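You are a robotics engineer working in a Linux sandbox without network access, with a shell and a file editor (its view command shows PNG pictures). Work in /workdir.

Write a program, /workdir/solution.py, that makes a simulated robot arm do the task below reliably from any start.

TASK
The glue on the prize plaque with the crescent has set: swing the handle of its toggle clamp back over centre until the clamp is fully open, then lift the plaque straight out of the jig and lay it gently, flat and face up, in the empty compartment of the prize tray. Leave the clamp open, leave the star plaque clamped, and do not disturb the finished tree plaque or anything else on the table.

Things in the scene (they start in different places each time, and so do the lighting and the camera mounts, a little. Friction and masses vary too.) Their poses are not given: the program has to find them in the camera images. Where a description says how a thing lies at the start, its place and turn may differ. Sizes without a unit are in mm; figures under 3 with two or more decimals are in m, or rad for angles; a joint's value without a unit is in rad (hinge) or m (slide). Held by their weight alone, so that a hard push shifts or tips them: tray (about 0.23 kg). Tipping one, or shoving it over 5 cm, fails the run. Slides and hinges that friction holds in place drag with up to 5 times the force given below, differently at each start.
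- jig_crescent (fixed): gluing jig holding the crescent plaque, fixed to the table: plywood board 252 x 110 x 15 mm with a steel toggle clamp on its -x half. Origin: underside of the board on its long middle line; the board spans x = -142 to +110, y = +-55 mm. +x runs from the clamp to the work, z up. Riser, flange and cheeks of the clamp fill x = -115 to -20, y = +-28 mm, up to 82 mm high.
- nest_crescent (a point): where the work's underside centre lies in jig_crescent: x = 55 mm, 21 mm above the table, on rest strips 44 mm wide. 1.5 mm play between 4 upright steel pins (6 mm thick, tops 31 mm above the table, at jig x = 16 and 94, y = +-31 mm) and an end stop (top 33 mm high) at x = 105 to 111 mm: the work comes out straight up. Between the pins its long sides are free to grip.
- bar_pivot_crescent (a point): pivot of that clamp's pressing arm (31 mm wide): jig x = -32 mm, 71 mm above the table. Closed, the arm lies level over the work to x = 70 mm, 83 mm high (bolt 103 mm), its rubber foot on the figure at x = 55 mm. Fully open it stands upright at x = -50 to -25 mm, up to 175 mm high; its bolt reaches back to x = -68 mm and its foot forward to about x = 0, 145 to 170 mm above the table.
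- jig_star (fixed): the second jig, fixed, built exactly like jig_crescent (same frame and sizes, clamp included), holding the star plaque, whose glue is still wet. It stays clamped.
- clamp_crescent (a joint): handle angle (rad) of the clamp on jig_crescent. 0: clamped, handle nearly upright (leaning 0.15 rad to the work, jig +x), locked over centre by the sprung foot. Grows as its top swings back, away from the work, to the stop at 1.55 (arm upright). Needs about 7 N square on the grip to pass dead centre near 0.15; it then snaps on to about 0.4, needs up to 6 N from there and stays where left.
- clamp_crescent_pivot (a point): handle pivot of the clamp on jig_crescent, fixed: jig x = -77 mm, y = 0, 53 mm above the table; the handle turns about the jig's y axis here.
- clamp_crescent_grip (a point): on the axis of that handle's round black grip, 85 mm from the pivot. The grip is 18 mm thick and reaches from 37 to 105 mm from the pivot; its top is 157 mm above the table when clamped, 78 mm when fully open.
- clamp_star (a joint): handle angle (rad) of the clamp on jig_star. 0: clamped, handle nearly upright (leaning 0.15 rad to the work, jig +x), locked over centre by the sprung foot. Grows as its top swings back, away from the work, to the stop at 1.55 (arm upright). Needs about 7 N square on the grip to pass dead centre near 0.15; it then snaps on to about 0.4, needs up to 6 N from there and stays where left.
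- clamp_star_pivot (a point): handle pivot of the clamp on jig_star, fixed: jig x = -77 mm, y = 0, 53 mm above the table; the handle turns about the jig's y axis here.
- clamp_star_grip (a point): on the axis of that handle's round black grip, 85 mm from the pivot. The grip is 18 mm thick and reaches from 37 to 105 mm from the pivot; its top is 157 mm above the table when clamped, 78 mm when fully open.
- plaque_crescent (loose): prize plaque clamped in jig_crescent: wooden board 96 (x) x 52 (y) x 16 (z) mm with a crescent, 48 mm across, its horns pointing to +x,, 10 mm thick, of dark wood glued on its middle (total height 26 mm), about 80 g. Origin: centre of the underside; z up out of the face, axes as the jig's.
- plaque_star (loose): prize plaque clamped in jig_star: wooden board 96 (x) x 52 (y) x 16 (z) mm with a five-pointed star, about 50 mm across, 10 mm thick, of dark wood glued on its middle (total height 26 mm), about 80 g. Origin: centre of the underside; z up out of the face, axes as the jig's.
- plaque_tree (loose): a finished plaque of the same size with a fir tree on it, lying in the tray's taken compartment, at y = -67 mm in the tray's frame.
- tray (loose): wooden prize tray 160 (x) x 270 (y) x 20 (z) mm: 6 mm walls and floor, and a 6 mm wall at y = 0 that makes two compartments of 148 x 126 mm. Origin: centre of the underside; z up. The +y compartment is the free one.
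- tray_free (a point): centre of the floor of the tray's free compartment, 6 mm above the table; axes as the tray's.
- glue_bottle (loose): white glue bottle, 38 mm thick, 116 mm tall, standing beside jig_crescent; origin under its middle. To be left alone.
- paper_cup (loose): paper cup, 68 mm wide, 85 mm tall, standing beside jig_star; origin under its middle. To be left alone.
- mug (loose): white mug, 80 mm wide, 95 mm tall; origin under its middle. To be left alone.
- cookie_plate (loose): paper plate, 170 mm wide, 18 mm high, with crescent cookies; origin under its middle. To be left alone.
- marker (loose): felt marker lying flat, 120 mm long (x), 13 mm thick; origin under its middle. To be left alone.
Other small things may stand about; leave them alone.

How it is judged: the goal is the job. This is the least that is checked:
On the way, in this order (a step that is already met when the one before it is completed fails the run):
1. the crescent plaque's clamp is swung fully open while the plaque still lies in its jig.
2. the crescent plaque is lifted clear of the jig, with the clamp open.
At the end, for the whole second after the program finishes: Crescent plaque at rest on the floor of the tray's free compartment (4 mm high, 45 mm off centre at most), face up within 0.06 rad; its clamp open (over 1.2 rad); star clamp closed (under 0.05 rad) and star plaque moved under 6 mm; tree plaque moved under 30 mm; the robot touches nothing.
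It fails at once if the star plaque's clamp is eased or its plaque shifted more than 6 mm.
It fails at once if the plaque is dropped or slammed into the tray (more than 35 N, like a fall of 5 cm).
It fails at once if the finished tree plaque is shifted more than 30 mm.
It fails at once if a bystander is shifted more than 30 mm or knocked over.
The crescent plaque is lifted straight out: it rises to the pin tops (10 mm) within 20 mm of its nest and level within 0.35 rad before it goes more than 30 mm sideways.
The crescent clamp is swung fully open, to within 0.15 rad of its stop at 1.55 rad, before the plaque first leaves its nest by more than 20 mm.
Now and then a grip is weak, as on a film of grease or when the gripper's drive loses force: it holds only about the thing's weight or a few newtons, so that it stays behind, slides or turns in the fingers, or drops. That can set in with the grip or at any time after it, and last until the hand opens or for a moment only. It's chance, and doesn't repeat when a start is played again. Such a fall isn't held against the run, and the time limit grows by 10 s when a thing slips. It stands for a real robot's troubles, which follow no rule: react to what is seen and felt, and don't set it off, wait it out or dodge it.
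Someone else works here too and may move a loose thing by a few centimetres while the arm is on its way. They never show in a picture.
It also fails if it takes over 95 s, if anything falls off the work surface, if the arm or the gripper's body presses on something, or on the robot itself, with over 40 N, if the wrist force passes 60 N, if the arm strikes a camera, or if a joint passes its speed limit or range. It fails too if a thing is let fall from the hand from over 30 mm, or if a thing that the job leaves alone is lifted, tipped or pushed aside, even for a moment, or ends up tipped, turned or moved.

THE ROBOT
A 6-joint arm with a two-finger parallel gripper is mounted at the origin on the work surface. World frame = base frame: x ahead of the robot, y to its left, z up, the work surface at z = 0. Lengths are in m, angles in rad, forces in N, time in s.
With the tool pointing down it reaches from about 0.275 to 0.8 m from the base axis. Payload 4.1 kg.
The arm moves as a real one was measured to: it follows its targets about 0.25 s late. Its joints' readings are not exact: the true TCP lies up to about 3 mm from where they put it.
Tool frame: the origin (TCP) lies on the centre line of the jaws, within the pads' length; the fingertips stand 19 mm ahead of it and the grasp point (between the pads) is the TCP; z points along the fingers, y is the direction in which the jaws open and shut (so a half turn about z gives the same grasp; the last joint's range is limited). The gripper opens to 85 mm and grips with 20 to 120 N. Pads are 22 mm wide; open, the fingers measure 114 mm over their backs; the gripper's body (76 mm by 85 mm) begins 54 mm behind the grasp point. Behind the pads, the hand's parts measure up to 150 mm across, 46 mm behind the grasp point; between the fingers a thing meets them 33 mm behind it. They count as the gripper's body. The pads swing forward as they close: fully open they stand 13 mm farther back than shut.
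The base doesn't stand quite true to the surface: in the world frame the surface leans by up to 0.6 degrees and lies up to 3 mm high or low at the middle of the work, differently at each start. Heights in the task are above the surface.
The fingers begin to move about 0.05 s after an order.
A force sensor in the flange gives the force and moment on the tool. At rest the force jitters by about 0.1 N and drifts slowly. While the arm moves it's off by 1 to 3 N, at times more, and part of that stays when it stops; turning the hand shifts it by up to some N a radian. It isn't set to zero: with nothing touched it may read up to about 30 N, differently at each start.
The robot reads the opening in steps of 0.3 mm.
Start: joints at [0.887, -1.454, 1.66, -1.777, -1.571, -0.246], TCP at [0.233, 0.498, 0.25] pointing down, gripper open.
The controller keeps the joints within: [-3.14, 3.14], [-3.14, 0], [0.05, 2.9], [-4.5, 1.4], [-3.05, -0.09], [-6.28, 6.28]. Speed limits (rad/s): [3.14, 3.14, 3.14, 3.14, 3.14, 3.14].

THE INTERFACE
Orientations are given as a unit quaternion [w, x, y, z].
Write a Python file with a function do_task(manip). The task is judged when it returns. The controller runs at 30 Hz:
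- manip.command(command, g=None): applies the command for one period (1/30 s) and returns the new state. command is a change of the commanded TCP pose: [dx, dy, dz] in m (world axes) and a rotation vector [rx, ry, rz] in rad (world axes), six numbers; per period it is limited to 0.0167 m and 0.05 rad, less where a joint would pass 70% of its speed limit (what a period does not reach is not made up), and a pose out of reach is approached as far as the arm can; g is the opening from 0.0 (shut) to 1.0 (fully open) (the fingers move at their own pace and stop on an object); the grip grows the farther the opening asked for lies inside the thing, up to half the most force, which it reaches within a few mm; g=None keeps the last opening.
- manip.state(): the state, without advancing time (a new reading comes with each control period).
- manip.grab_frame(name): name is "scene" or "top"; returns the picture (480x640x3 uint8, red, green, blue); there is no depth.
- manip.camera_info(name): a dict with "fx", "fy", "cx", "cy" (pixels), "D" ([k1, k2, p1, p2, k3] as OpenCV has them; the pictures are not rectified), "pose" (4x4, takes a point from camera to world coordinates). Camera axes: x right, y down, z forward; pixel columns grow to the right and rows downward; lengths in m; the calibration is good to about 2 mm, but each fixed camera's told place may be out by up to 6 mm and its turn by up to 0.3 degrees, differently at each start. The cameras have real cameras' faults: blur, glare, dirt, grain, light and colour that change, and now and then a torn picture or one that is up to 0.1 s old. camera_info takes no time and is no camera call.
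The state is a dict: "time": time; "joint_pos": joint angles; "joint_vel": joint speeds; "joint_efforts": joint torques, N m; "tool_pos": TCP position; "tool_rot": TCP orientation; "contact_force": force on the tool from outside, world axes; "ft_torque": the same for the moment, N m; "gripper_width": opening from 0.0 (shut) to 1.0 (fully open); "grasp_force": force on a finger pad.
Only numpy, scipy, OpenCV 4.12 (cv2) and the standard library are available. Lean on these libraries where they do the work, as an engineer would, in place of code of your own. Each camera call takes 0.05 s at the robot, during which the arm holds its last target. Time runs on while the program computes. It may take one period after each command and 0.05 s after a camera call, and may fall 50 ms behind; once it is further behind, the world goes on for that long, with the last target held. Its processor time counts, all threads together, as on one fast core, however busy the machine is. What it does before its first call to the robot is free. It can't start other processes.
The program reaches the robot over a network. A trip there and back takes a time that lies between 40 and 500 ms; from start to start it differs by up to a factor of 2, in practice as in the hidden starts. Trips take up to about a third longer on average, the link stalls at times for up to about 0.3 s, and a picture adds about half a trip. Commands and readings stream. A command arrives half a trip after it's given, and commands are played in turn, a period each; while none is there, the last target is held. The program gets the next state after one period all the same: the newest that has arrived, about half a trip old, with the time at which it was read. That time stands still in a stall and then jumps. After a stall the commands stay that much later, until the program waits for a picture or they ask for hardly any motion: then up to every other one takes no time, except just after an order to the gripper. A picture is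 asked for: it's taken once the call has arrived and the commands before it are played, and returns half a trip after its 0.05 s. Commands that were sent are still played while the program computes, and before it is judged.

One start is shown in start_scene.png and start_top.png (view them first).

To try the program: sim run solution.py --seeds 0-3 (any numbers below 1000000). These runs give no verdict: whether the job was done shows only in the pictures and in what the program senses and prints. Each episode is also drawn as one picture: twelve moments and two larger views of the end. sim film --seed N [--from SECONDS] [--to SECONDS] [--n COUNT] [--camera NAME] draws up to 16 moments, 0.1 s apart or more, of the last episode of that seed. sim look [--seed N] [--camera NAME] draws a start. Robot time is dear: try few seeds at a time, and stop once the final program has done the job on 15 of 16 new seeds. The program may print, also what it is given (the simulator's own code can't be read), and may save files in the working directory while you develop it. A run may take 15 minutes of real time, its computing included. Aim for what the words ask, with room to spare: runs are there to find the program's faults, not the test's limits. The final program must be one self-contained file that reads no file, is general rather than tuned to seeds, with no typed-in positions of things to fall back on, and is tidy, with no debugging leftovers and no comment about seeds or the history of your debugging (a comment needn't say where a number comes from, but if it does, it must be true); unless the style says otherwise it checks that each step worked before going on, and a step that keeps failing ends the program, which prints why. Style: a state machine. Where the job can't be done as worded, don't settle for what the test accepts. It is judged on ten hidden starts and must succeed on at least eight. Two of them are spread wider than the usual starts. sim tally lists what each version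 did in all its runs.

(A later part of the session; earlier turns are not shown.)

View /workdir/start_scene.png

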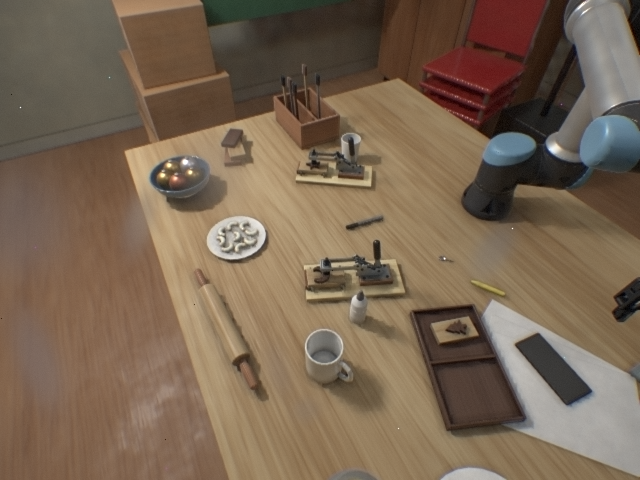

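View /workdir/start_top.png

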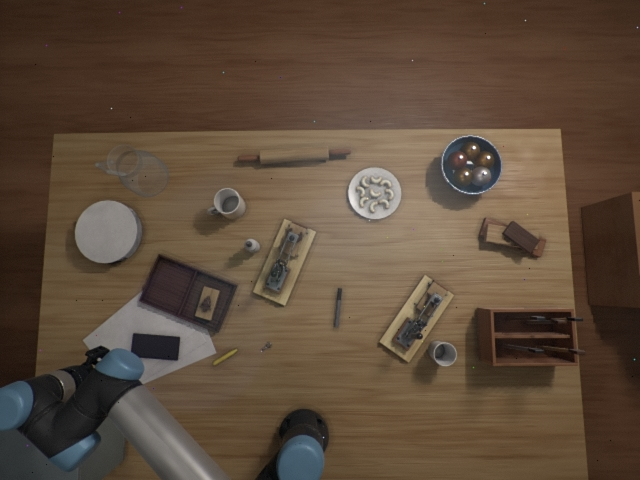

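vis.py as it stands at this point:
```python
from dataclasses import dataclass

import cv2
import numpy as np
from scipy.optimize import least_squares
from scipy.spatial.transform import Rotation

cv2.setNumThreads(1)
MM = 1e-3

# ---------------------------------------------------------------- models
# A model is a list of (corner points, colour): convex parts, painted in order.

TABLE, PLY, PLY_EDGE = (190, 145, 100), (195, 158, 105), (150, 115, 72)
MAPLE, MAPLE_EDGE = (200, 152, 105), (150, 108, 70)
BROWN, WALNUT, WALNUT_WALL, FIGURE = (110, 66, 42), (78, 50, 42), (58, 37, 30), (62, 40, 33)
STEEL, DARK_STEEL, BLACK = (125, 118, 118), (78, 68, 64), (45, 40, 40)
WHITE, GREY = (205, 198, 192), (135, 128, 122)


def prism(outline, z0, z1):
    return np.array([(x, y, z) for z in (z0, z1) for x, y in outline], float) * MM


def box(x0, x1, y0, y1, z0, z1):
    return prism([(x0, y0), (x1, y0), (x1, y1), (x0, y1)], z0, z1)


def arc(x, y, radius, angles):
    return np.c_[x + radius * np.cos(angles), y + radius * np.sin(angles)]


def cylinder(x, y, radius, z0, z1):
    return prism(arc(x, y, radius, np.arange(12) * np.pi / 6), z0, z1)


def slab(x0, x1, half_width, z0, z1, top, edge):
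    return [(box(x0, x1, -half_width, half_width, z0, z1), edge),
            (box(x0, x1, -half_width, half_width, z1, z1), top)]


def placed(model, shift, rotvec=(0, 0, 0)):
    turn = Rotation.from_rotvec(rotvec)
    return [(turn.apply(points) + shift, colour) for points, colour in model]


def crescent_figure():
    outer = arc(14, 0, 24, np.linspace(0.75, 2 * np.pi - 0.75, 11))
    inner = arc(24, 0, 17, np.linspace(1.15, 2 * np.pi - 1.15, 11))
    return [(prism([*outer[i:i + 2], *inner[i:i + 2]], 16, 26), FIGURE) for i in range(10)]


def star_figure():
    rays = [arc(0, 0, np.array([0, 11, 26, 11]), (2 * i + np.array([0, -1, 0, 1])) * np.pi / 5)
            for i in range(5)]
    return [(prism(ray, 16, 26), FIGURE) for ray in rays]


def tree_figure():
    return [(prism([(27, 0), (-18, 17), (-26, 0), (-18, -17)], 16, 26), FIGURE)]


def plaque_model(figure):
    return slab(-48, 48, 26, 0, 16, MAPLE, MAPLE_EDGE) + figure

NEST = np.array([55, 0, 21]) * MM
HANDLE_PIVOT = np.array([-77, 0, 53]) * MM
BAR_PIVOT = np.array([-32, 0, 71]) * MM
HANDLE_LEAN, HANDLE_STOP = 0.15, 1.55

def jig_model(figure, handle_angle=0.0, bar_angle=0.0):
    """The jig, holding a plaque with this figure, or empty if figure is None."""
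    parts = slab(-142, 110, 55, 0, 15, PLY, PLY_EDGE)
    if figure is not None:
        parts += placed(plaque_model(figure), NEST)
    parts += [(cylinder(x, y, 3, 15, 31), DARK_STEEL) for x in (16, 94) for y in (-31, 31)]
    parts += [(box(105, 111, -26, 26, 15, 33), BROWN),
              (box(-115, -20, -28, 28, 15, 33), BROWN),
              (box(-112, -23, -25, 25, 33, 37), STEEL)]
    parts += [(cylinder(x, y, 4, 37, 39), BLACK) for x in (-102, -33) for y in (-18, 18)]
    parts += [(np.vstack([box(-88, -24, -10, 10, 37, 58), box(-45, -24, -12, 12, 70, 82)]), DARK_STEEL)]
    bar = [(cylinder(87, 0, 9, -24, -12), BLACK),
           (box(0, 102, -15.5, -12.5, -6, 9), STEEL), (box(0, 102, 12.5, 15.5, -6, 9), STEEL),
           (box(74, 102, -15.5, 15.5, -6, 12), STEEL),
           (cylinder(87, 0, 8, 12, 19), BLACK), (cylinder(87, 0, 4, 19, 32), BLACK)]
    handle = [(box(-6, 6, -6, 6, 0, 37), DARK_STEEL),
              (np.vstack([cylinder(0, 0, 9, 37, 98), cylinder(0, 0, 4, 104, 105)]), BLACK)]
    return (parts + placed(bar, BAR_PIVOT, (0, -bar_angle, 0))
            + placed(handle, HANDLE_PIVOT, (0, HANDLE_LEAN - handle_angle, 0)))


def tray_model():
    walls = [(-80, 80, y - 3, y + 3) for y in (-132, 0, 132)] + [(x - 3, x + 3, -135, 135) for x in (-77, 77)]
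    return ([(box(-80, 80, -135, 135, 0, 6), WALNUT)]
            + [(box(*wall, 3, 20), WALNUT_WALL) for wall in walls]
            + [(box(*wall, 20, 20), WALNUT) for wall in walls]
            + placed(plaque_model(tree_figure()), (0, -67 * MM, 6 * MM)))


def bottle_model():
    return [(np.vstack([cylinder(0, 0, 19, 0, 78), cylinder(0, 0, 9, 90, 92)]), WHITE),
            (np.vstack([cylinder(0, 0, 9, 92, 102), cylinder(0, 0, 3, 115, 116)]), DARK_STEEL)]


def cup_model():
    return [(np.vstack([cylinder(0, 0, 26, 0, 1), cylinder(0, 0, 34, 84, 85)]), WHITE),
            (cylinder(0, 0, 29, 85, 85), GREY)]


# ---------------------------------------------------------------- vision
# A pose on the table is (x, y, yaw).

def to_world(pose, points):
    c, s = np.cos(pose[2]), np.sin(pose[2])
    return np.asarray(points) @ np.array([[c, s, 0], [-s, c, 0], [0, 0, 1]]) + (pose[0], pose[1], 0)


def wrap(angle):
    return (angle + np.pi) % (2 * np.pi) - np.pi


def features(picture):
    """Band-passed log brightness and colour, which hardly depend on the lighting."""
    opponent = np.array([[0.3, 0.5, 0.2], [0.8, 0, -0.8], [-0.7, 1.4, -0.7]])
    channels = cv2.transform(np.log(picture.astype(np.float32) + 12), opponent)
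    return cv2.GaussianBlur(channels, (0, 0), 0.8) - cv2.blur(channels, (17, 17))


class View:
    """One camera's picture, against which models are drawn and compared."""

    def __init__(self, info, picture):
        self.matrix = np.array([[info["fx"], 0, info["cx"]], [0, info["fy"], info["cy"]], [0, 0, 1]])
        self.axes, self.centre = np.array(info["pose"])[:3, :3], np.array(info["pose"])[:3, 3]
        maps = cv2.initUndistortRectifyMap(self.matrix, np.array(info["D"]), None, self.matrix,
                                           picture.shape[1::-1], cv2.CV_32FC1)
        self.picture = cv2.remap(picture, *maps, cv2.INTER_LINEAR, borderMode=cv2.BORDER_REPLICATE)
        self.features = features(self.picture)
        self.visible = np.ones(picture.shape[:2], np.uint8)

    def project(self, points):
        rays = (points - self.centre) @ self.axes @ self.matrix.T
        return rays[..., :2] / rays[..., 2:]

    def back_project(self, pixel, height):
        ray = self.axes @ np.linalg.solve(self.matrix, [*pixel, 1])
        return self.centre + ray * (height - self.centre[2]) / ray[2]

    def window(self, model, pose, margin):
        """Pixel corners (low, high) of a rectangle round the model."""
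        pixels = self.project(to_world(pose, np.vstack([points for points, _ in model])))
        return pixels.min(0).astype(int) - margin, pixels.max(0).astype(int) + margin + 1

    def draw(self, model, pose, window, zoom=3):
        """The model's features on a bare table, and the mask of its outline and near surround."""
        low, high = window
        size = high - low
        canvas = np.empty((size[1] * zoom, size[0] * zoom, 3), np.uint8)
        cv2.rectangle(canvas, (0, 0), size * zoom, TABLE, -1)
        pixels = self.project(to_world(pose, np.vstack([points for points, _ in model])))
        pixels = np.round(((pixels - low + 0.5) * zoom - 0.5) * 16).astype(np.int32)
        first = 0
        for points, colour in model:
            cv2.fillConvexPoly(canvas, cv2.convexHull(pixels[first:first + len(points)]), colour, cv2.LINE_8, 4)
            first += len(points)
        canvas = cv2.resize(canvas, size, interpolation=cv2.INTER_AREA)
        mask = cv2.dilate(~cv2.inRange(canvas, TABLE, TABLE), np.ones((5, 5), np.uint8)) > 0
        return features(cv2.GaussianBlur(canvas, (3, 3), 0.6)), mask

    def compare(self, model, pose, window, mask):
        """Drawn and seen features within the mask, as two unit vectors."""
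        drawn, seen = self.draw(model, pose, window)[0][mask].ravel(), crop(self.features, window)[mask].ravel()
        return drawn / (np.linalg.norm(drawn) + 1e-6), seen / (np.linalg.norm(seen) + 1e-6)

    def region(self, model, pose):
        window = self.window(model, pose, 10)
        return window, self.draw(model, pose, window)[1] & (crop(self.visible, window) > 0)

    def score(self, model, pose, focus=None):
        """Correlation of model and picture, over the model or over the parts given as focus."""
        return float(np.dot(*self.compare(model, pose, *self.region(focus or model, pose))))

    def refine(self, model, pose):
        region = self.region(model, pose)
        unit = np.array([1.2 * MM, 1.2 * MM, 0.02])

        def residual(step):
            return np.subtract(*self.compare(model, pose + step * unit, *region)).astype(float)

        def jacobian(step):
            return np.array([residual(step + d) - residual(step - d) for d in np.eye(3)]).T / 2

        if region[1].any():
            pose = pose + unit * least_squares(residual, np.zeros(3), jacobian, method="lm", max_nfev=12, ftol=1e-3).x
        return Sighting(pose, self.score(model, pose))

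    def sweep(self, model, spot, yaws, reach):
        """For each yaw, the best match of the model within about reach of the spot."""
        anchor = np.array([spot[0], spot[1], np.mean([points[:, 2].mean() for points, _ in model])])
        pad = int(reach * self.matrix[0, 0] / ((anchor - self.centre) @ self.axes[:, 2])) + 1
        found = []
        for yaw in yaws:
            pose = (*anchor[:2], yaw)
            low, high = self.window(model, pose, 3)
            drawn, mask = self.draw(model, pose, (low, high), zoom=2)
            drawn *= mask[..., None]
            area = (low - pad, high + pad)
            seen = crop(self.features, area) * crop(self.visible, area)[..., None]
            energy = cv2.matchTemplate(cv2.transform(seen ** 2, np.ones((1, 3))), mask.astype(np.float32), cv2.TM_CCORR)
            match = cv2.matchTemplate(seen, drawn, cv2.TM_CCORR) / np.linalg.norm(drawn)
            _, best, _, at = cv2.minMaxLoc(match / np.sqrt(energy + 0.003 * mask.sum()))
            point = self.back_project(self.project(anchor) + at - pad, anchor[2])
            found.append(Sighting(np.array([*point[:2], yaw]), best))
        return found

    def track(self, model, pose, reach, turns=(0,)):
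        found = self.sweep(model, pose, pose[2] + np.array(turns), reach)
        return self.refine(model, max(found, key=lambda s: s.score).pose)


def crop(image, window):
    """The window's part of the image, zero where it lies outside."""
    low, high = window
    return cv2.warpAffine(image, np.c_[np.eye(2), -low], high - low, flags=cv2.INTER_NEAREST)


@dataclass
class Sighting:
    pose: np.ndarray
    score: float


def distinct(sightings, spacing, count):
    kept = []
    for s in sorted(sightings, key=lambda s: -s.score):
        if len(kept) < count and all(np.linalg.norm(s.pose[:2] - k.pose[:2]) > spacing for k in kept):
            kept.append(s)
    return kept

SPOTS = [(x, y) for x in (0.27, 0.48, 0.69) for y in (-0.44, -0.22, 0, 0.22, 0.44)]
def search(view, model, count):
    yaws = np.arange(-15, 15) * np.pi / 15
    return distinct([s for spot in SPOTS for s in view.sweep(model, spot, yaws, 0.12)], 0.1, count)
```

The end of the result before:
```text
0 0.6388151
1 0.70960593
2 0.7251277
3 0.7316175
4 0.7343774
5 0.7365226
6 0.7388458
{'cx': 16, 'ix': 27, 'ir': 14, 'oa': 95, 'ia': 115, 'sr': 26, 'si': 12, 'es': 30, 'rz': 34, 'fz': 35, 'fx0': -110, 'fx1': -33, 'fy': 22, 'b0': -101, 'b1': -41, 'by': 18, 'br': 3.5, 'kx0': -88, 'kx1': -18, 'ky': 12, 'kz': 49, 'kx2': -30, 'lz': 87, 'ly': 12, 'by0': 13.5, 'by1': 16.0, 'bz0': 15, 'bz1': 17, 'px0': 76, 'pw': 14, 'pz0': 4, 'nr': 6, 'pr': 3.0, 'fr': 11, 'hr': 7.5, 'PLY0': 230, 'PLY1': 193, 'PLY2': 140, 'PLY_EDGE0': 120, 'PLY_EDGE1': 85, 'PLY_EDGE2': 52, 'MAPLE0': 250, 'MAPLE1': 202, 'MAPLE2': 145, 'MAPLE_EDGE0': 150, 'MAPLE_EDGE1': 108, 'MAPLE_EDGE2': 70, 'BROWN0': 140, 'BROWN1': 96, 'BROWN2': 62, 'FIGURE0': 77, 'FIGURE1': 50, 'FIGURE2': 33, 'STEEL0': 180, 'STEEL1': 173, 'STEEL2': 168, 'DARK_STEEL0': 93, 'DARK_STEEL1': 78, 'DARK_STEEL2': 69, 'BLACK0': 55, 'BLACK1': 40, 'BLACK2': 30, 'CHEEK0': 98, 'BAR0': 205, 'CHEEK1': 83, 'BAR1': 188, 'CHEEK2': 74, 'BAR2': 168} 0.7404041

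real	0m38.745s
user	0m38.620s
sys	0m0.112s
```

```bash
cd /workdir; python3 - <<'E'
s=open('vis.py').read()
a=s.index('TABLE, PLY'); b=s.index('\n\ndef prism')
s=s[:a]+'''TABLE, PLY, PLY_EDGE = (180, 138, 95), (205, 170, 120), (125, 92, 56)
MAPLE, MAPLE_EDGE = (220, 175, 125), (140, 100, 65)
BROWN, WALNUT, WALNUT_WALL, FIGURE = (122, 80, 52), (78, 50, 42), (55, 35, 28), (68, 44, 32)
STEEL, DARK_STEEL, BLACK = (155, 148, 143), (86, 74, 67), (48, 39, 34)
WHITE, GREY = (205, 198, 192), (135, 128, 122)
'''+s[b:]
s=s.replace('arc(14, 0, 24, np.linspace(0.75, 2 * np.pi - 0.75','arc(15, 0, 24, np.linspace(0.9, 2 * np.pi - 0.9').replace('arc(24, 0, 17,','arc(26, 0, 15,')
s=s.replace('box(105, 111, -26, 26','box(105, 111, -30, 30').replace('box(-112, -23, -25, 25, 33, 37)','box(-110, -30, -23, 23, 33, 35)').replace('cylinder(x, y, 4, 37, 39), BLACK) for x in (-102, -33)','cylinder(x, y, 3.5, 35, 37), BLACK) for x in (-101, -41)')
s=s.replace('box(-88, -24, -10, 10, 37, 58), box(-45, -24, -12, 12, 70, 82)','box(-88, -20, -12, 12, 35, 51), box(-35, -20, -12, 12, 70, 82)').replace('box(0, 102, -15.5, -12.5, -6, 9)','box(0, 102, -15.5, -13.5, 3, 9)').replace('box(0, 102, 12.5, 15.5, -6, 9)','box(0, 102, 13.5, 15.5, 3, 9)').replace('box(74, 102, -15.5, 15.5, -6, 12)','box(75, 102, -15, 15, 3, 12)').replace('cylinder(87, 0, 8, 12','cylinder(87, 0, 6, 12').replace('cylinder(87, 0, 9, -24','cylinder(87, 0, 11, -24').replace('cylinder(0, 0, 9, 37, 98)','cylinder(0, 0, 8.5, 37, 98)')
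open('vis.py','w').write(s)
E
cat > e1_body.py <<'E'

import pickle
def do_task(m):
    V=[View(m.camera_info(n),m.grab_frame(n)) for n in('top','scene')]
    J=jig_model(star_figure()); C=jig_model(crescent_figure()); foc=[(box(28,92,-24,24,37,47),BLACK)]
    best=None
    for c in search(V[0],J,2):
        a=V[0].refine(C,c.pose); b=V[1].track(C,a.pose,.025)
        e=sum(v.score(C,p.pose,foc)-v.score(J,p.pose,foc) for v,p in zip(V,(a,b)))
        if best is None or e>best[0]: best=(e,(a.pose+b.pose)/2)
    jig=best[1]; print(best,m.state()['time'])
    s=m.state(); pos=s['tool_pos'].copy(); R=Rotation.from_quat(s['tool_rot'],scalar_first=True); G=1.
    log=[];pics=[]
    def go(p,T,g=None,tag='',Rn=None,ease=False):
        nonlocal pos,R,G
        p=pos if p is None else to_world(jig,np.array(p)*MM); n=max(1,int(T*30)); rv=np.zeros(3) if Rn is None else (Rn*R.inv()).as_rotvec()
        u=np.linspace(0,1,n+1); u=u*u*(3-2*u) if ease else u
        g=G if g is None else g/85
        for i in range(n):
            s=m.command(np.r_[p-pos,rv]*(u[i+1]-u[i]),G+(g-G)*u[i+1]); log.append({**s,'cmd':pos+(p-pos)*u[i+1],'g':G+(g-G)*u[i+1],'tag':tag})
            if tag.startswith('!') and np.linalg.norm(s['contact_force']-f0)>float(tag[1:]):
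                pos=log[-1]['cmd'];G=log[-1]['g'];return
        pos=p;G=g
        if Rn is not None:R=Rn
    def snap(): pics.append([m.grab_frame(n) for n in('top','scene')]+[m.state()])
    Rn=Rotation.from_euler('z',jig[2])*Rotation.from_euler('x',np.pi)
    go((-64,0,250),3,50,Rn=Rn,ease=True); go((-64,4,150),1.2,ease=True); go(None,1); f0=log[-1]['contact_force']
    go(None,4,14,'!4'); go(None,1); go(None,.3,50); go(None,.5)
    go((-64,0,200),.8,ease=True); go((-30,0,200),.8,6,ease=True); go((-30,0,156),.8,ease=True); go(None,.6)
    def arcp(q):
        a=.15-q; return (-77+86*np.sin(a)+9*np.cos(a)+11,0,53+86*np.cos(a)-9*np.sin(a)+19)
    go(arcp(0),.7)
    for q in np.arange(.05,1.41,.05): go(arcp(q),.2)
    go(None,.8); go(arcp(1.7),7,tag='!32'); go(None,.1); go(arcp(1.4),.3);go((-150,0,260),1,ease=True); go(None,.6);snap()
    go((58,0,260),1.2,80,ease=True); go((58,3,44),2,ease=True); go(None,1); f0=log[-1]['contact_force'];snap()
    go(None,4,45,'!4'); go(None,1); go((58,0,44),.5); go(None,2,42); go(None,1); go((58,0,70),1.5,ease=True); go((58,0,260),1.5,ease=True);go(None,1);snap()
    pickle.dump(dict(log=log,jig=jig,pics=pics,info={n:m.camera_info(n) for n in('top','scene')}),open('data/e1.pkl','wb'))
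E
cat vis.py e1_body.py > e1.py; sim run e1.py --seeds 4; python3 -c "import matplotlib; print(matplotlib.__version__)"
```

```text
seed 4: ran (48.89 s, 1.95 s of it while the program computed)
  peaks (forces smoothed over 0.04 s; joint_speed as a share of its limit): {'wrist_N': 47.13, 'joint_speed': 0.32}
  printed:
    (0.7670996189117432, array([ 0.5088929 , -0.25493212, -0.66938375])) 2.3917
seed 4 drawn, picture: /workdir/pics/film_13_4.png
1 run
Traceback (most recent call last):
  File "<string>", line 1, in <module>
    import matplotlib; print(matplotlib.__version__)
    ^^^^^^^^^^^^^^^^^
ModuleNotFoundError: No module named 'matplotlib'
```

View /workdir/pics/film_13_4.png

```bash
cd /workdir; cat > pl.py <<'E'
import pickle,numpy as np,sys
from scipy.spatial.transform import Rotation
d=pickle.load(open('data/e1.pkl','rb'));j=d['jig'];R=Rotation.from_euler('z',-j[2]);L=d['log']
f0=L[150]['contact_force']
for i in range(int(sys.argv[1]),min(len(L),int(sys.argv[2])),int(sys.argv[3])):
    s=L[i];o=np.r_[j[:2],0]
    print(i,'%.2f'%s['time'],'c %.1f %.1f %.1f'%tuple(R.apply(s['cmd']-o)*1e3),'p %.1f %.1f %.1f'%tuple(R.apply(s['tool_pos']-o)*1e3),'F %.1f %.1f %.1f'%tuple(R.apply(s['contact_force']-f0)),'g %.1f %.1f %.1f'%(s['g']*85,s['gripper_width']*85,s['grasp_force']),s['tag'])
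E
python3 pl.py 110 2000 7
```

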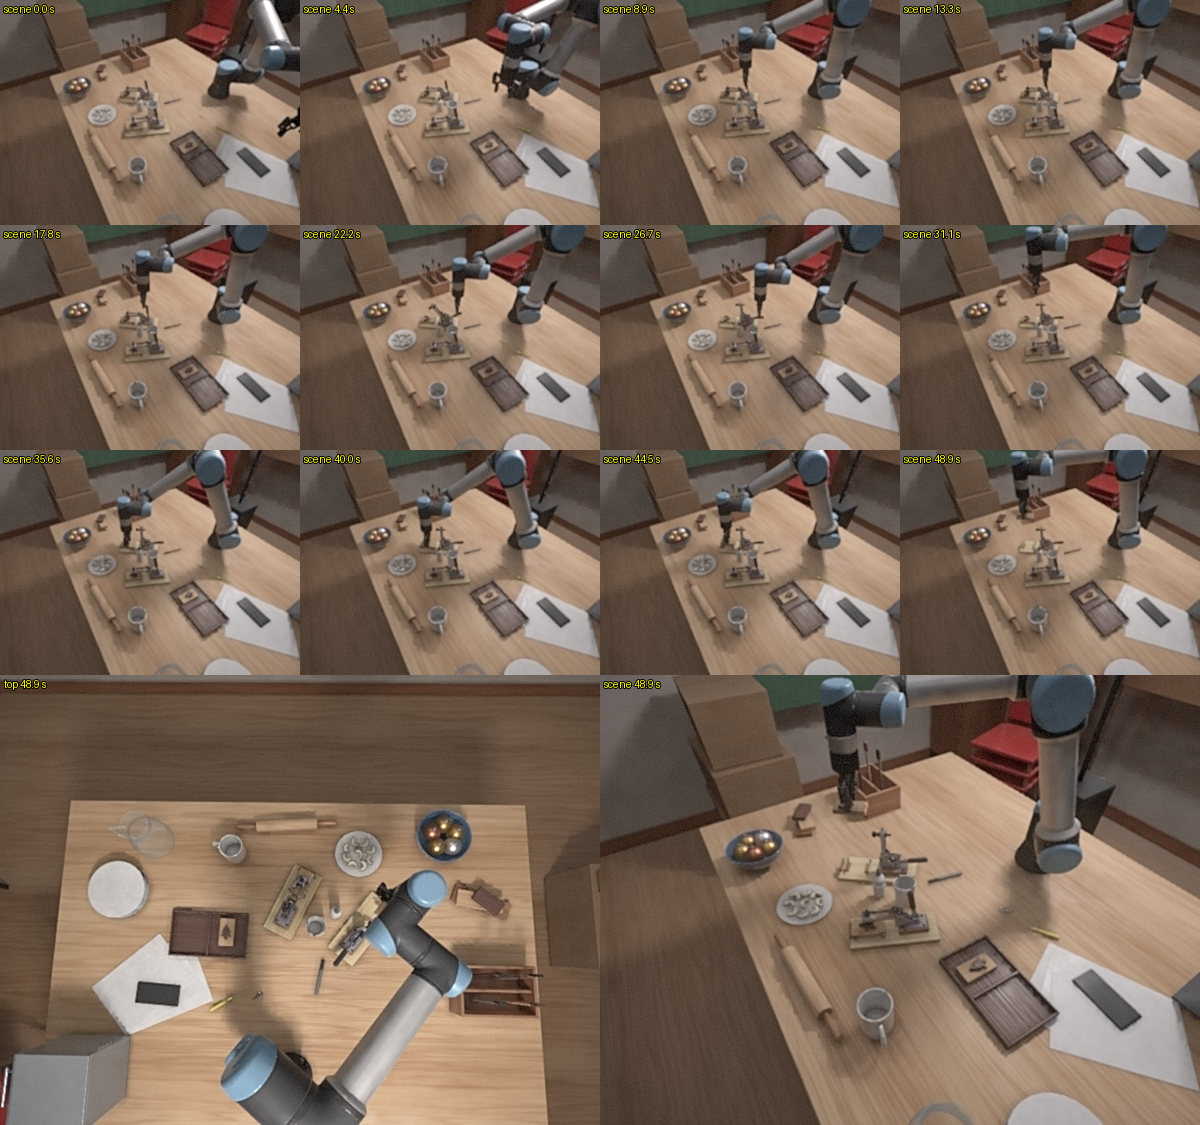

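```text
110 6.08 c -64.0 2.5 187.6 p -64.9 0.9 244.4 F 0.2 -0.6 0.2 g 50.0 50.0 0.0 
117 6.33 c -64.0 3.5 162.6 p -63.9 1.1 223.9 F -0.9 -1.3 0.3 g 50.0 50.0 0.0 
124 6.56 c -64.0 4.0 150.2 p -63.7 2.1 198.3 F -0.3 0.3 0.4 g 50.0 50.0 0.0 
131 6.79 c -64.0 4.0 150.0 p -63.7 3.1 172.4 F -0.8 -0.8 -1.2 g 50.0 50.0 0.0 
138 6.99 c -64.0 4.0 150.0 p -63.9 3.7 157.2 F 0.7 0.3 -0.0 g 50.0 50.0 0.0 
145 7.26 c -64.0 4.0 150.0 p -64.0 4.0 151.0 F 0.0 -0.1 0.5 g 50.0 50.0 0.0 
152 7.46 c -64.0 4.0 150.0 p -64.0 4.0 150.2 F -0.1 0.1 0.1 g 50.0 50.0 0.0 
159 7.72 c -64.0 4.0 150.0 p -64.0 4.0 150.0 F -0.3 -0.1 -0.2 g 48.8 50.0 0.0 !4
166 7.96 c -64.0 4.0 150.0 p -64.0 4.0 150.0 F -0.3 -0.1 -0.3 g 46.7 48.4 0.0 !4
173 8.18 c -64.0 4.0 150.0 p -64.0 4.0 150.0 F -0.2 0.1 -0.4 g 44.6 46.5 0.0 !4
180 8.43 c -64.0 4.0 150.0 p -64.0 4.0 150.0 F -0.3 -0.0 -0.2 g 42.5 44.6 0.0 !4
187 8.65 c -64.0 4.0 150.0 p -64.0 4.0 150.0 F -0.1 0.2 -0.4 g 40.4 42.7 0.0 !4
194 8.88 c -64.0 4.0 150.0 p -64.0 4.0 150.0 F -0.2 0.1 -0.2 g 38.3 40.4 0.0 !4
201 9.12 c -64.0 4.0 150.0 p -64.0 4.0 150.0 F 0.1 0.0 -0.3 g 36.2 38.2 0.0 !4
208 9.36 c -64.0 4.0 150.0 p -64.0 4.0 150.0 F 0.1 0.1 -0.1 g 34.1 36.0 0.0 !4
215 9.59 c -64.0 4.0 150.0 p -64.0 4.0 150.0 F -0.2 -0.3 -0.4 g 32.0 34.1 0.0 !4
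222 9.83 c -64.0 4.0 150.0 p -64.0 4.0 150.0 F -0.0 -0.0 -0.3 g 29.9 31.9 0.0 !4
229 10.05 c -64.0 4.0 150.0 p -64.0 4.0 150.0 F -0.2 -0.2 -0.1 g 27.8 29.9 0.0 !4
236 10.30 c -64.0 4.0 150.0 p -64.0 4.0 150.0 F -0.1 -0.0 -0.3 g 25.7 27.7 0.0 !4
243 10.53 c -64.0 4.0 150.0 p -64.0 4.0 150.0 F 0.1 -0.1 -0.2 g 23.6 25.5 0.0 !4
250 10.76 c -64.0 4.0 150.0 p -64.0 4.0 150.0 F -0.0 0.0 -0.0 g 21.5 23.6 0.0 !4
257 10.98 c -64.0 4.0 150.0 p -64.0 4.0 150.0 F -0.0 -0.1 -0.3 g 19.4 21.7 0.0 !4
264 11.22 c -64.0 4.0 150.0 p -64.0 4.0 150.0 F -0.2 -0.2 -0.1 g 17.3 19.4 0.0 !4
271 11.46 c -64.0 4.0 150.0 p -64.0 3.9 150.0 F -1.1 -1.2 1.6 g 15.2 17.5 11.9 !4
278 11.69 c -64.0 4.0 150.0 p -64.0 3.9 150.2 F -2.4 -1.1 3.9 g 14.0 16.2 52.4 
285 11.93 c -64.0 4.0 150.0 p -64.0 3.9 150.2 F -2.5 -1.1 3.6 g 14.0 15.9 58.8 
292 12.15 c -64.0 4.0 150.0 p -64.0 3.9 150.2 F -2.2 -1.2 3.5 g 14.0 15.9 58.8 
299 12.39 c -64.0 4.0 150.0 p -64.0 3.9 150.2 F -2.3 -1.1 3.5 g 14.0 15.9 58.8 
306 12.63 c -64.0 4.0 150.0 p -64.0 3.9 150.2 F -2.2 -1.0 3.6 g 18.0 15.9 58.8 
313 12.87 c -64.0 4.0 150.0 p -64.0 3.9 150.0 F -0.2 0.0 -0.2 g 46.0 19.4 0.0 
320 13.10 c -64.0 4.0 150.0 p -64.0 4.0 150.0 F -0.5 -0.0 -0.2 g 50.0 47.1 0.0 
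327 13.30 c -64.0 4.0 150.0 p -64.0 4.0 150.0 F -0.5 -0.1 0.1 g 50.0 50.0 0.0 
334 13.53 c -64.0 3.6 155.6 p -64.0 4.0 150.0 F -0.4 -0.1 0.0 g 50.0 50.0 0.0 
341 13.78 c -64.0 2.0 175.0 p -64.0 3.9 150.8 F -0.5 -0.5 -0.3 g 50.0 50.0 0.0 
348 14.03 c -64.0 0.4 194.4 p -64.0 3.1 161.3 F -1.1 -1.2 0.3 g 50.0 50.0 0.0 
355 14.26 c -63.3 0.0 200.0 p -63.8 1.6 179.9 F 0.0 -0.4 -0.5 g 49.1 50.0 0.0 
362 14.49 c -53.2 0.0 200.0 p -63.8 0.4 194.7 F -0.5 -1.0 0.8 g 36.1 48.7 0.0 
369 14.72 c -38.8 0.0 200.0 p -60.5 0.1 199.1 F -0.6 -0.1 -0.7 g 17.4 36.3 0.0 
376 14.95 c -30.2 0.0 200.0 p -49.7 0.0 199.9 F -0.4 -0.8 -0.5 g 6.2 17.8 0.0 
383 15.19 c -30.0 0.0 193.1 p -37.0 -0.0 200.0 F 0.0 -0.2 -0.4 g 6.0 6.1 0.0 
390 15.40 c -30.0 0.0 175.3 p -31.6 -0.0 199.0 F -0.2 -1.0 0.6 g 6.0 6.1 0.0 
397 15.62 c -30.0 0.0 159.3 p -30.2 -0.0 190.0 F -0.7 -0.8 0.4 g 6.0 6.1 0.0 
404 15.88 c -30.0 0.0 156.0 p -29.9 0.0 172.5 F 0.8 -0.5 0.7 g 6.0 6.1 0.0 
411 16.11 c -30.0 0.0 156.0 p -30.0 -0.0 160.1 F -0.3 -0.6 -0.5 g 6.0 6.1 0.0 
418 16.37 c -30.0 0.0 156.0 p -30.0 -0.0 156.6 F -0.0 -1.2 -0.1 g 6.0 6.1 0.0 
425 16.59 c -34.1 -0.0 155.9 p -30.0 -0.0 156.1 F -0.1 -0.6 0.2 g 6.0 6.1 0.0 
432 16.83 c -38.8 -0.0 155.8 p -31.5 -0.0 156.0 F -0.2 -1.0 0.4 g 6.0 6.1 0.0 
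439 17.07 c -43.6 -0.0 155.7 p -35.4 0.0 155.9 F -0.2 0.0 0.3 g 6.0 6.1 0.0 
446 17.30 c -48.5 -0.0 156.7 p -40.1 0.0 155.8 F -0.5 -0.4 0.1 g 6.0 6.1 0.0 
453 17.53 c -53.4 0.0 157.5 p -43.9 -0.0 156.4 F 12.4 1.3 -3.5 g 6.0 6.1 6.6 
460 17.75 c -58.4 0.0 158.1 p -48.5 -0.0 157.3 F 12.7 0.8 -2.8 g 6.0 6.1 6.0 
467 17.98 c -63.5 0.0 158.4 p -53.6 -0.0 158.0 F 10.1 0.7 -2.1 g 6.0 6.1 5.0 
474 18.22 c -68.5 0.0 158.4 p -58.7 0.0 158.5 F 8.2 -0.0 -1.3 g 6.0 6.1 3.8 
481 18.46 c -73.5 0.0 158.1 p -64.0 0.0 158.8 F 5.0 0.3 0.9 g 6.0 6.1 2.8 
488 18.70 c -78.6 0.0 157.6 p -69.3 0.0 158.7 F 4.4 0.0 1.6 g 6.0 6.1 2.6 
495 18.93 c -83.5 0.0 156.7 p -74.2 0.0 158.5 F 6.5 0.7 2.6 g 6.0 6.1 3.4 
502 19.16 c -88.4 -0.0 155.5 p -78.7 0.1 158.0 F 9.6 1.7 2.6 g 6.0 6.1 4.9 
509 19.40 c -93.3 -0.0 154.0 p -83.4 0.1 157.3 F 13.7 1.5 3.5 g 6.0 6.1 7.1 
516 19.60 c -98.0 -0.0 152.3 p -87.5 0.1 156.4 F 13.2 1.6 4.7 g 6.0 6.1 7.1 
523 19.87 c -102.6 0.0 150.3 p -92.9 0.1 154.8 F 13.2 1.5 6.5 g 6.0 6.1 7.3 
530 20.07 c -107.1 0.0 148.1 p -97.1 0.1 153.3 F 12.9 1.4 7.6 g 6.0 6.1 7.3 
537 20.33 c -111.5 0.0 145.5 p -102.2 0.1 151.0 F 12.0 1.9 8.9 g 6.0 6.1 7.3 
544 20.56 c -115.7 -0.0 142.7 p -106.5 0.1 148.8 F 11.4 1.5 10.0 g 6.0 6.1 7.3 
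551 20.79 c -119.7 -0.0 139.7 p -110.9 0.1 146.3 F 9.5 1.2 11.4 g 6.0 6.1 7.3 
558 21.02 c -123.6 -0.0 136.5 p -115.1 0.1 143.4 F 7.6 1.1 12.0 g 6.0 6.1 7.2 
565 21.26 c -127.3 0.0 133.0 p -119.2 0.1 140.3 F 6.9 1.6 13.3 g 6.0 6.1 7.2 
572 21.49 c -130.7 0.0 129.3 p -123.1 0.1 137.0 F 5.2 1.8 14.1 g 6.0 6.1 7.1 
579 21.72 c -133.9 0.0 125.5 p -126.6 0.1 133.6 F 4.6 1.2 14.6 g 6.0 6.1 7.0 
586 21.95 c -136.9 -0.0 121.4 p -130.1 0.1 129.8 F 3.1 0.8 15.0 g 6.0 6.1 6.9 
593 22.18 c -139.7 0.0 117.2 p -133.3 0.1 126.0 F 2.7 1.2 14.4 g 6.0 6.1 6.8 
600 22.40 c -142.2 0.0 112.8 p -136.3 0.1 122.0 F 1.9 1.5 14.8 g 6.0 6.1 6.6 
607 22.66 c -144.5 0.0 108.3 p -139.4 0.1 117.2 F 0.7 0.9 13.4 g 6.0 6.1 6.4 
614 22.88 c -144.8 0.0 107.7 p -141.7 0.1 112.9 F 3.5 0.7 13.0 g 6.0 6.1 6.2 
621 23.13 c -144.8 0.0 107.7 p -143.5 0.1 109.4 F 1.9 0.5 12.0 g 6.0 6.1 5.8 
628 23.37 c -144.8 0.0 107.7 p -143.8 0.1 108.7 F 2.2 -0.1 11.8 g 6.0 6.1 5.7 
635 23.60 c -144.9 -0.0 107.3 p -143.9 0.1 108.6 F 2.4 0.3 11.9 g 6.0 6.1 5.7 !32
642 23.83 c -145.1 0.0 106.5 p -143.9 0.1 108.4 F 2.3 0.2 12.3 g 6.0 6.1 5.8 !32
649 24.06 c -145.3 0.0 105.6 p -144.1 0.1 107.8 F 1.6 0.4 12.3 g 6.0 6.1 5.7 !32
656 24.30 c -145.6 0.0 104.8 p -144.4 0.1 107.0 F 0.6 0.5 12.2 g 6.0 6.1 5.7 !32
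663 24.49 c -145.8 -0.0 104.0 p -144.7 0.1 106.3 F -0.1 0.6 11.6 g 6.0 6.1 5.7 !32
670 24.76 c -146.0 -0.0 103.2 p -145.0 0.1 105.3 F -0.5 1.1 12.4 g 6.0 6.1 5.7 !32
677 24.99 c -146.3 0.0 102.3 p -145.3 0.1 104.4 F -1.5 0.2 12.2 g 6.0 6.1 5.7 !32
684 25.22 c -146.5 0.0 101.5 p -145.6 0.1 103.6 F -2.1 0.6 12.3 g 6.0 6.1 5.6 !32
691 25.46 c -146.7 0.0 100.7 p -145.9 0.1 102.7 F -2.5 0.2 11.9 g 6.0 6.1 5.6 !32
698 25.68 c -147.0 0.0 99.8 p -146.2 0.1 101.9 F -2.8 0.7 12.2 g 6.0 6.1 5.5 !32
705 25.92 c -147.2 0.0 99.0 p -146.5 0.1 101.0 F -3.3 0.6 12.7 g 6.0 6.1 5.4 !32
712 26.17 c -147.4 0.0 98.2 p -146.8 0.1 100.1 F -3.5 0.9 12.2 g 6.0 6.1 5.4 !32
719 26.38 c -147.7 0.0 97.4 p -146.9 0.1 99.5 F -4.2 0.0 11.3 g 6.0 6.1 5.3 !32
726 26.62 c -147.9 0.0 96.5 p -147.2 0.1 98.6 F -4.2 0.0 11.9 g 6.0 6.1 5.2 !32
733 26.85 c -148.2 0.0 95.7 p -147.5 0.1 97.8 F -4.8 0.2 11.2 g 6.0 6.1 5.1 !32
740 27.09 c -148.4 -0.0 94.9 p -147.6 0.1 97.1 F -6.7 0.3 18.1 g 6.0 6.1 8.1 !32
747 27.33 c -148.6 0.0 94.0 p -147.6 0.1 96.7 F -9.9 1.2 28.6 g 6.0 6.1 12.9 !32
754 27.57 c -147.8 0.0 96.9 p -147.6 0.2 96.3 F -13.7 1.0 39.4 g 6.0 6.1 17.9 
761 27.80 c -144.8 -0.0 107.7 p -147.6 0.2 96.4 F -13.3 0.6 34.3 g 6.0 6.1 15.6 
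768 28.03 c -145.5 -0.0 128.7 p -146.5 0.0 101.4 F 0.0 -1.3 -0.7 g 6.0 6.1 0.0 
775 28.27 c -147.1 -0.0 176.2 p -145.4 -0.0 113.6 F 0.2 -0.1 -1.0 g 6.0 6.1 0.0 
782 28.48 c -148.9 0.0 227.1 p -145.5 -0.0 143.0 F 0.1 -1.3 -0.7 g 6.0 6.1 0.0 
789 28.72 c -149.9 0.0 258.1 p -146.5 -0.0 181.5 F 0.2 -2.0 -0.0 g 6.0 6.1 0.0 
796 28.93 c -150.0 0.0 260.0 p -147.6 -0.0 221.0 F -0.7 0.5 0.6 g 6.0 6.1 0.0 
803 29.20 c -150.0 0.0 260.0 p -149.3 -0.0 253.2 F -0.8 -0.5 0.2 g 6.0 6.1 0.0 
810 29.98 c -149.5 -0.0 260.0 p -150.0 0.0 260.0 F -0.5 -1.2 -0.9 g 6.2 6.1 0.0 
817 30.23 c -123.8 0.0 260.0 p -149.9 0.0 260.0 F -0.6 -0.8 -0.8 g 15.3 7.0 0.0 
824 30.47 c -71.8 0.0 260.0 p -140.2 0.0 260.2 F -0.8 0.6 -0.7 g 33.8 16.6 0.0 
831 30.70 c -11.9 0.0 260.0 p -107.5 -0.0 260.8 F -1.9 -0.3 0.1 g 55.1 35.0 0.0 
838 30.93 c 37.5 0.0 260.0 p -57.0 -0.1 261.3 F -0.6 -0.7 0.8 g 72.7 55.4 0.0 
845 31.16 c 58.0 0.0 260.0 p -1.1 -0.1 261.3 F 0.2 0.8 1.3 g 80.0 72.9 0.0 
852 31.38 c 58.0 0.1 251.9 p 38.1 -0.1 260.6 F -0.7 -1.1 -0.3 g 80.0 79.9 0.0 
859 31.62 c 58.0 0.4 230.2 p 54.8 -0.0 258.1 F -0.3 -0.6 0.5 g 80.0 79.9 0.0 
866 31.85 c 58.0 0.8 199.1 p 57.6 0.2 246.5 F 0.7 -0.2 0.9 g 80.0 79.9 0.0 
873 32.10 c 58.0 1.4 162.8 p 58.2 0.5 221.3 F 0.5 -1.1 -0.0 g 80.0 79.9 0.0 
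880 32.33 c 58.0 1.9 125.2 p 58.5 1.0 189.2 F 1.1 0.3 0.1 g 80.0 79.9 0.0 
887 32.56 c 58.0 2.4 90.7 p 58.5 1.5 154.1 F -0.1 -1.6 -0.2 g 80.0 79.9 0.0 
894 32.79 c 58.0 2.7 63.1 p 58.5 2.0 117.6 F -1.0 0.2 1.4 g 80.0 79.9 0.0 
901 33.02 c 58.0 3.0 46.8 p 58.4 2.4 86.0 F -0.0 -1.7 -0.4 g 80.0 79.9 0.0 
908 33.25 c 58.0 3.0 44.0 p 58.2 2.8 61.0 F 1.0 -0.5 0.2 g 80.0 79.9 0.0 
915 33.49 c 58.0 3.0 44.0 p 58.0 2.9 47.6 F -1.1 -0.7 -0.3 g 80.0 79.9 0.0 
922 33.73 c 58.0 3.0 44.0 p 58.0 3.0 44.6 F 0.2 -0.7 0.1 g 80.0 79.9 0.0 
929 33.84 c 58.0 3.0 44.0 p 58.0 3.0 44.2 F 0.2 -0.5 0.3 g 80.0 79.9 0.0 
936 34.73 c 58.0 3.0 44.0 p 58.0 3.0 44.0 F -0.1 -0.5 0.3 g 79.7 79.9 0.0 !4
943 34.94 c 58.0 3.0 44.0 p 58.0 3.0 44.0 F -0.1 -0.8 0.5 g 77.7 79.6 0.0 !4
950 35.20 c 58.0 3.0 44.0 p 58.0 3.0 44.0 F 0.1 -0.9 0.3 g 75.6 77.1 0.0 !4
957 35.42 c 58.0 3.0 44.0 p 58.0 3.0 44.0 F 0.1 -0.6 0.4 g 73.6 75.5 0.0 !4
964 35.66 c 58.0 3.0 44.0 p 58.0 3.0 44.0 F -0.1 -0.5 0.4 g 71.5 73.3 0.0 !4
971 35.88 c 58.0 3.0 44.0 p 58.0 3.0 44.0 F 0.0 -0.8 0.1 g 69.5 71.7 0.0 !4
978 36.14 c 58.0 3.0 44.0 p 58.0 3.0 44.0 F -0.1 -0.5 0.5 g 67.5 69.1 0.0 !4
985 36.38 c 58.0 3.0 44.0 p 58.0 3.0 44.0 F -0.1 -0.4 0.7 g 65.4 67.2 0.0 !4
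992 36.60 c 58.0 3.0 44.0 p 58.0 3.0 44.0 F -0.1 -0.5 0.4 g 63.4 65.3 0.0 !4
999 36.84 c 58.0 3.0 44.0 p 58.0 3.0 44.0 F -0.2 -0.5 0.2 g 61.3 63.1 0.0 !4
1006 37.07 c 58.0 3.0 44.0 p 58.0 3.0 44.0 F -0.0 -0.4 0.1 g 59.3 61.2 0.0 !4
1013 37.27 c 58.0 3.0 44.0 p 58.0 3.0 44.0 F -0.1 -0.5 0.2 g 57.3 59.6 0.0 !4
1020 37.51 c 58.0 3.0 44.0 p 58.0 3.0 44.0 F -0.1 -0.6 0.2 g 55.2 58.0 0.0 !4
1027 37.74 c 58.0 3.0 44.0 p 58.0 3.0 44.0 F -0.1 -0.3 0.2 g 53.2 56.4 0.0 !4
1034 37.98 c 58.0 3.0 44.0 p 58.0 3.0 44.0 F 0.0 -0.6 0.2 g 51.1 54.5 0.0 !4
1041 38.23 c 58.0 3.0 44.0 p 58.0 3.0 44.0 F 0.1 -0.1 0.5 g 49.1 52.2 0.1 !4
1048 38.47 c 58.0 3.0 44.0 p 58.0 3.0 44.3 F -3.9 -0.7 8.1 g 47.9 50.6 36.4 
1055 38.67 c 58.0 3.0 44.0 p 58.0 3.0 44.5 F -4.5 -0.8 8.3 g 47.9 50.0 60.8 
1062 38.93 c 58.0 3.0 44.0 p 58.0 3.0 44.5 F -4.6 -0.9 8.2 g 47.9 50.0 60.8 
1069 39.15 c 58.0 3.0 44.0 p 58.0 3.0 44.5 F -4.5 -0.9 8.1 g 47.9 50.0 60.8 
1076 39.41 c 58.0 2.8 44.0 p 58.0 3.0 44.5 F -4.6 -0.9 8.1 g 47.9 50.0 60.8 
1083 39.62 c 58.0 1.4 44.0 p 58.0 3.0 44.5 F -4.6 -0.4 8.0 g 47.9 50.0 60.8 
1090 39.87 c 58.0 0.0 44.0 p 58.0 2.7 44.5 F -4.4 2.5 7.6 g 47.9 50.0 60.8 
1097 40.09 c 58.0 0.0 44.0 p 58.0 1.5 44.5 F -4.5 2.5 8.0 g 47.2 50.0 60.8 
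1104 40.33 c 58.0 0.0 44.0 p 58.0 0.9 44.5 F -3.8 5.3 7.8 g 46.5 50.0 60.8 
1111 40.57 c 58.0 0.0 44.0 p 58.0 0.8 44.5 F -3.7 6.1 7.7 g 45.8 50.0 60.8 
1118 40.80 c 58.0 0.0 44.0 p 58.0 0.8 44.5 F -3.7 6.2 7.6 g 45.2 50.0 60.8 
1125 41.04 c 58.0 0.0 44.0 p 58.0 0.8 44.5 F -3.5 6.3 7.6 g 44.5 50.0 60.8 
1132 41.27 c 58.0 0.0 44.0 p 58.0 0.8 44.5 F -3.4 6.0 7.6 g 43.8 50.0 60.8 
1139 41.51 c 58.0 0.0 44.0 p 58.0 0.8 44.5 F -3.6 6.3 7.5 g 43.1 50.0 60.8 
1146 41.73 c 58.0 0.0 44.0 p 58.0 0.8 44.5 F -3.6 6.1 7.6 g 42.4 50.0 60.8 
1153 41.93 c 58.0 0.0 44.0 p 58.0 0.8 44.5 F -3.5 6.1 7.5 g 42.0 50.0 60.8 
1160 42.19 c 58.0 0.0 44.0 p 58.0 0.8 44.5 F -3.6 6.2 7.5 g 42.0 50.0 60.8 
1167 42.42 c 58.0 0.0 44.0 p 58.0 0.8 44.5 F -3.5 6.4 7.6 g 42.0 50.0 60.8 
1174 42.67 c 58.0 0.0 44.0 p 58.0 0.8 44.5 F -3.5 6.1 7.7 g 42.0 50.0 60.8 
1181 42.91 c 58.0 0.0 44.0 p 58.0 0.8 44.5 F -3.5 6.2 7.6 g 42.0 50.0 60.8 
1188 43.11 c 58.0 0.0 46.2 p 58.0 0.8 44.5 F -3.3 6.0 7.5 g 42.0 50.0 60.8 
1195 43.38 c 58.0 0.0 50.7 p 57.9 0.8 44.8 F 0.8 6.1 -1.6 g 42.0 50.0 62.4 
1202 43.58 c 58.0 0.0 56.6 p 57.8 0.8 47.2 F 0.4 6.0 -2.0 g 42.0 50.0 62.4 
1209 43.83 c 58.0 0.0 62.5 p 57.8 0.7 52.2 F 0.4 5.4 -2.0 g 42.0 50.0 62.5 
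1216 44.08 c 58.0 0.0 67.3 p 58.0 0.0 58.5 F 0.1 0.3 -1.6 g 42.0 50.0 62.6 
1223 44.30 c 58.0 0.0 69.9 p 58.0 0.0 63.8 F -1.1 -0.5 -1.1 g 42.0 50.0 62.6 
1230 44.54 c 58.0 0.0 76.5 p 58.0 0.0 68.0 F -0.3 -0.8 -0.3 g 42.0 50.0 62.6 
1237 44.75 c 58.0 0.0 103.3 p 57.9 0.0 70.6 F -0.1 -0.4 -1.1 g 42.0 50.0 62.6 
1244 45.00 c 58.0 0.0 143.0 p 58.0 -0.0 85.2 F -1.0 -1.4 -1.6 g 42.0 50.0 62.6 
1251 45.23 c 58.0 0.0 187.0 p 58.3 -0.0 114.8 F 0.0 -0.0 -1.1 g 42.0 50.0 62.6 
1258 45.47 c 58.0 0.0 226.7 p 58.6 -0.0 154.8 F -1.3 -1.0 -1.3 g 42.0 50.0 62.6 
1265 45.69 c 58.0 0.0 253.5 p 58.7 -0.0 195.5 F -0.8 0.1 -0.4 g 42.0 50.0 62.6 
1272 45.92 c 58.0 0.0 260.0 p 58.6 -0.0 231.4 F -0.5 -0.1 0.4 g 42.0 50.0 62.6 
1279 46.15 c 58.0 0.0 260.0 p 58.3 0.0 252.3 F 0.1 -1.3 -0.4 g 42.0 50.0 62.6 
1286 46.40 c 58.0 0.0 260.0 p 58.0 0.0 258.8 F -0.1 -0.7 -0.8 g 42.0 50.0 62.6 
1293 46.62 c 58.0 0.0 260.0 p 58.0 0.0 259.8 F -0.2 -0.7 -1.0 g 42.0 50.0 62.6 
1300 46.86 c 58.0 0.0 260.0 p 58.0 0.0 259.9 F -0.1 -0.4 -0.9 g 42.0 50.0 62.6
```

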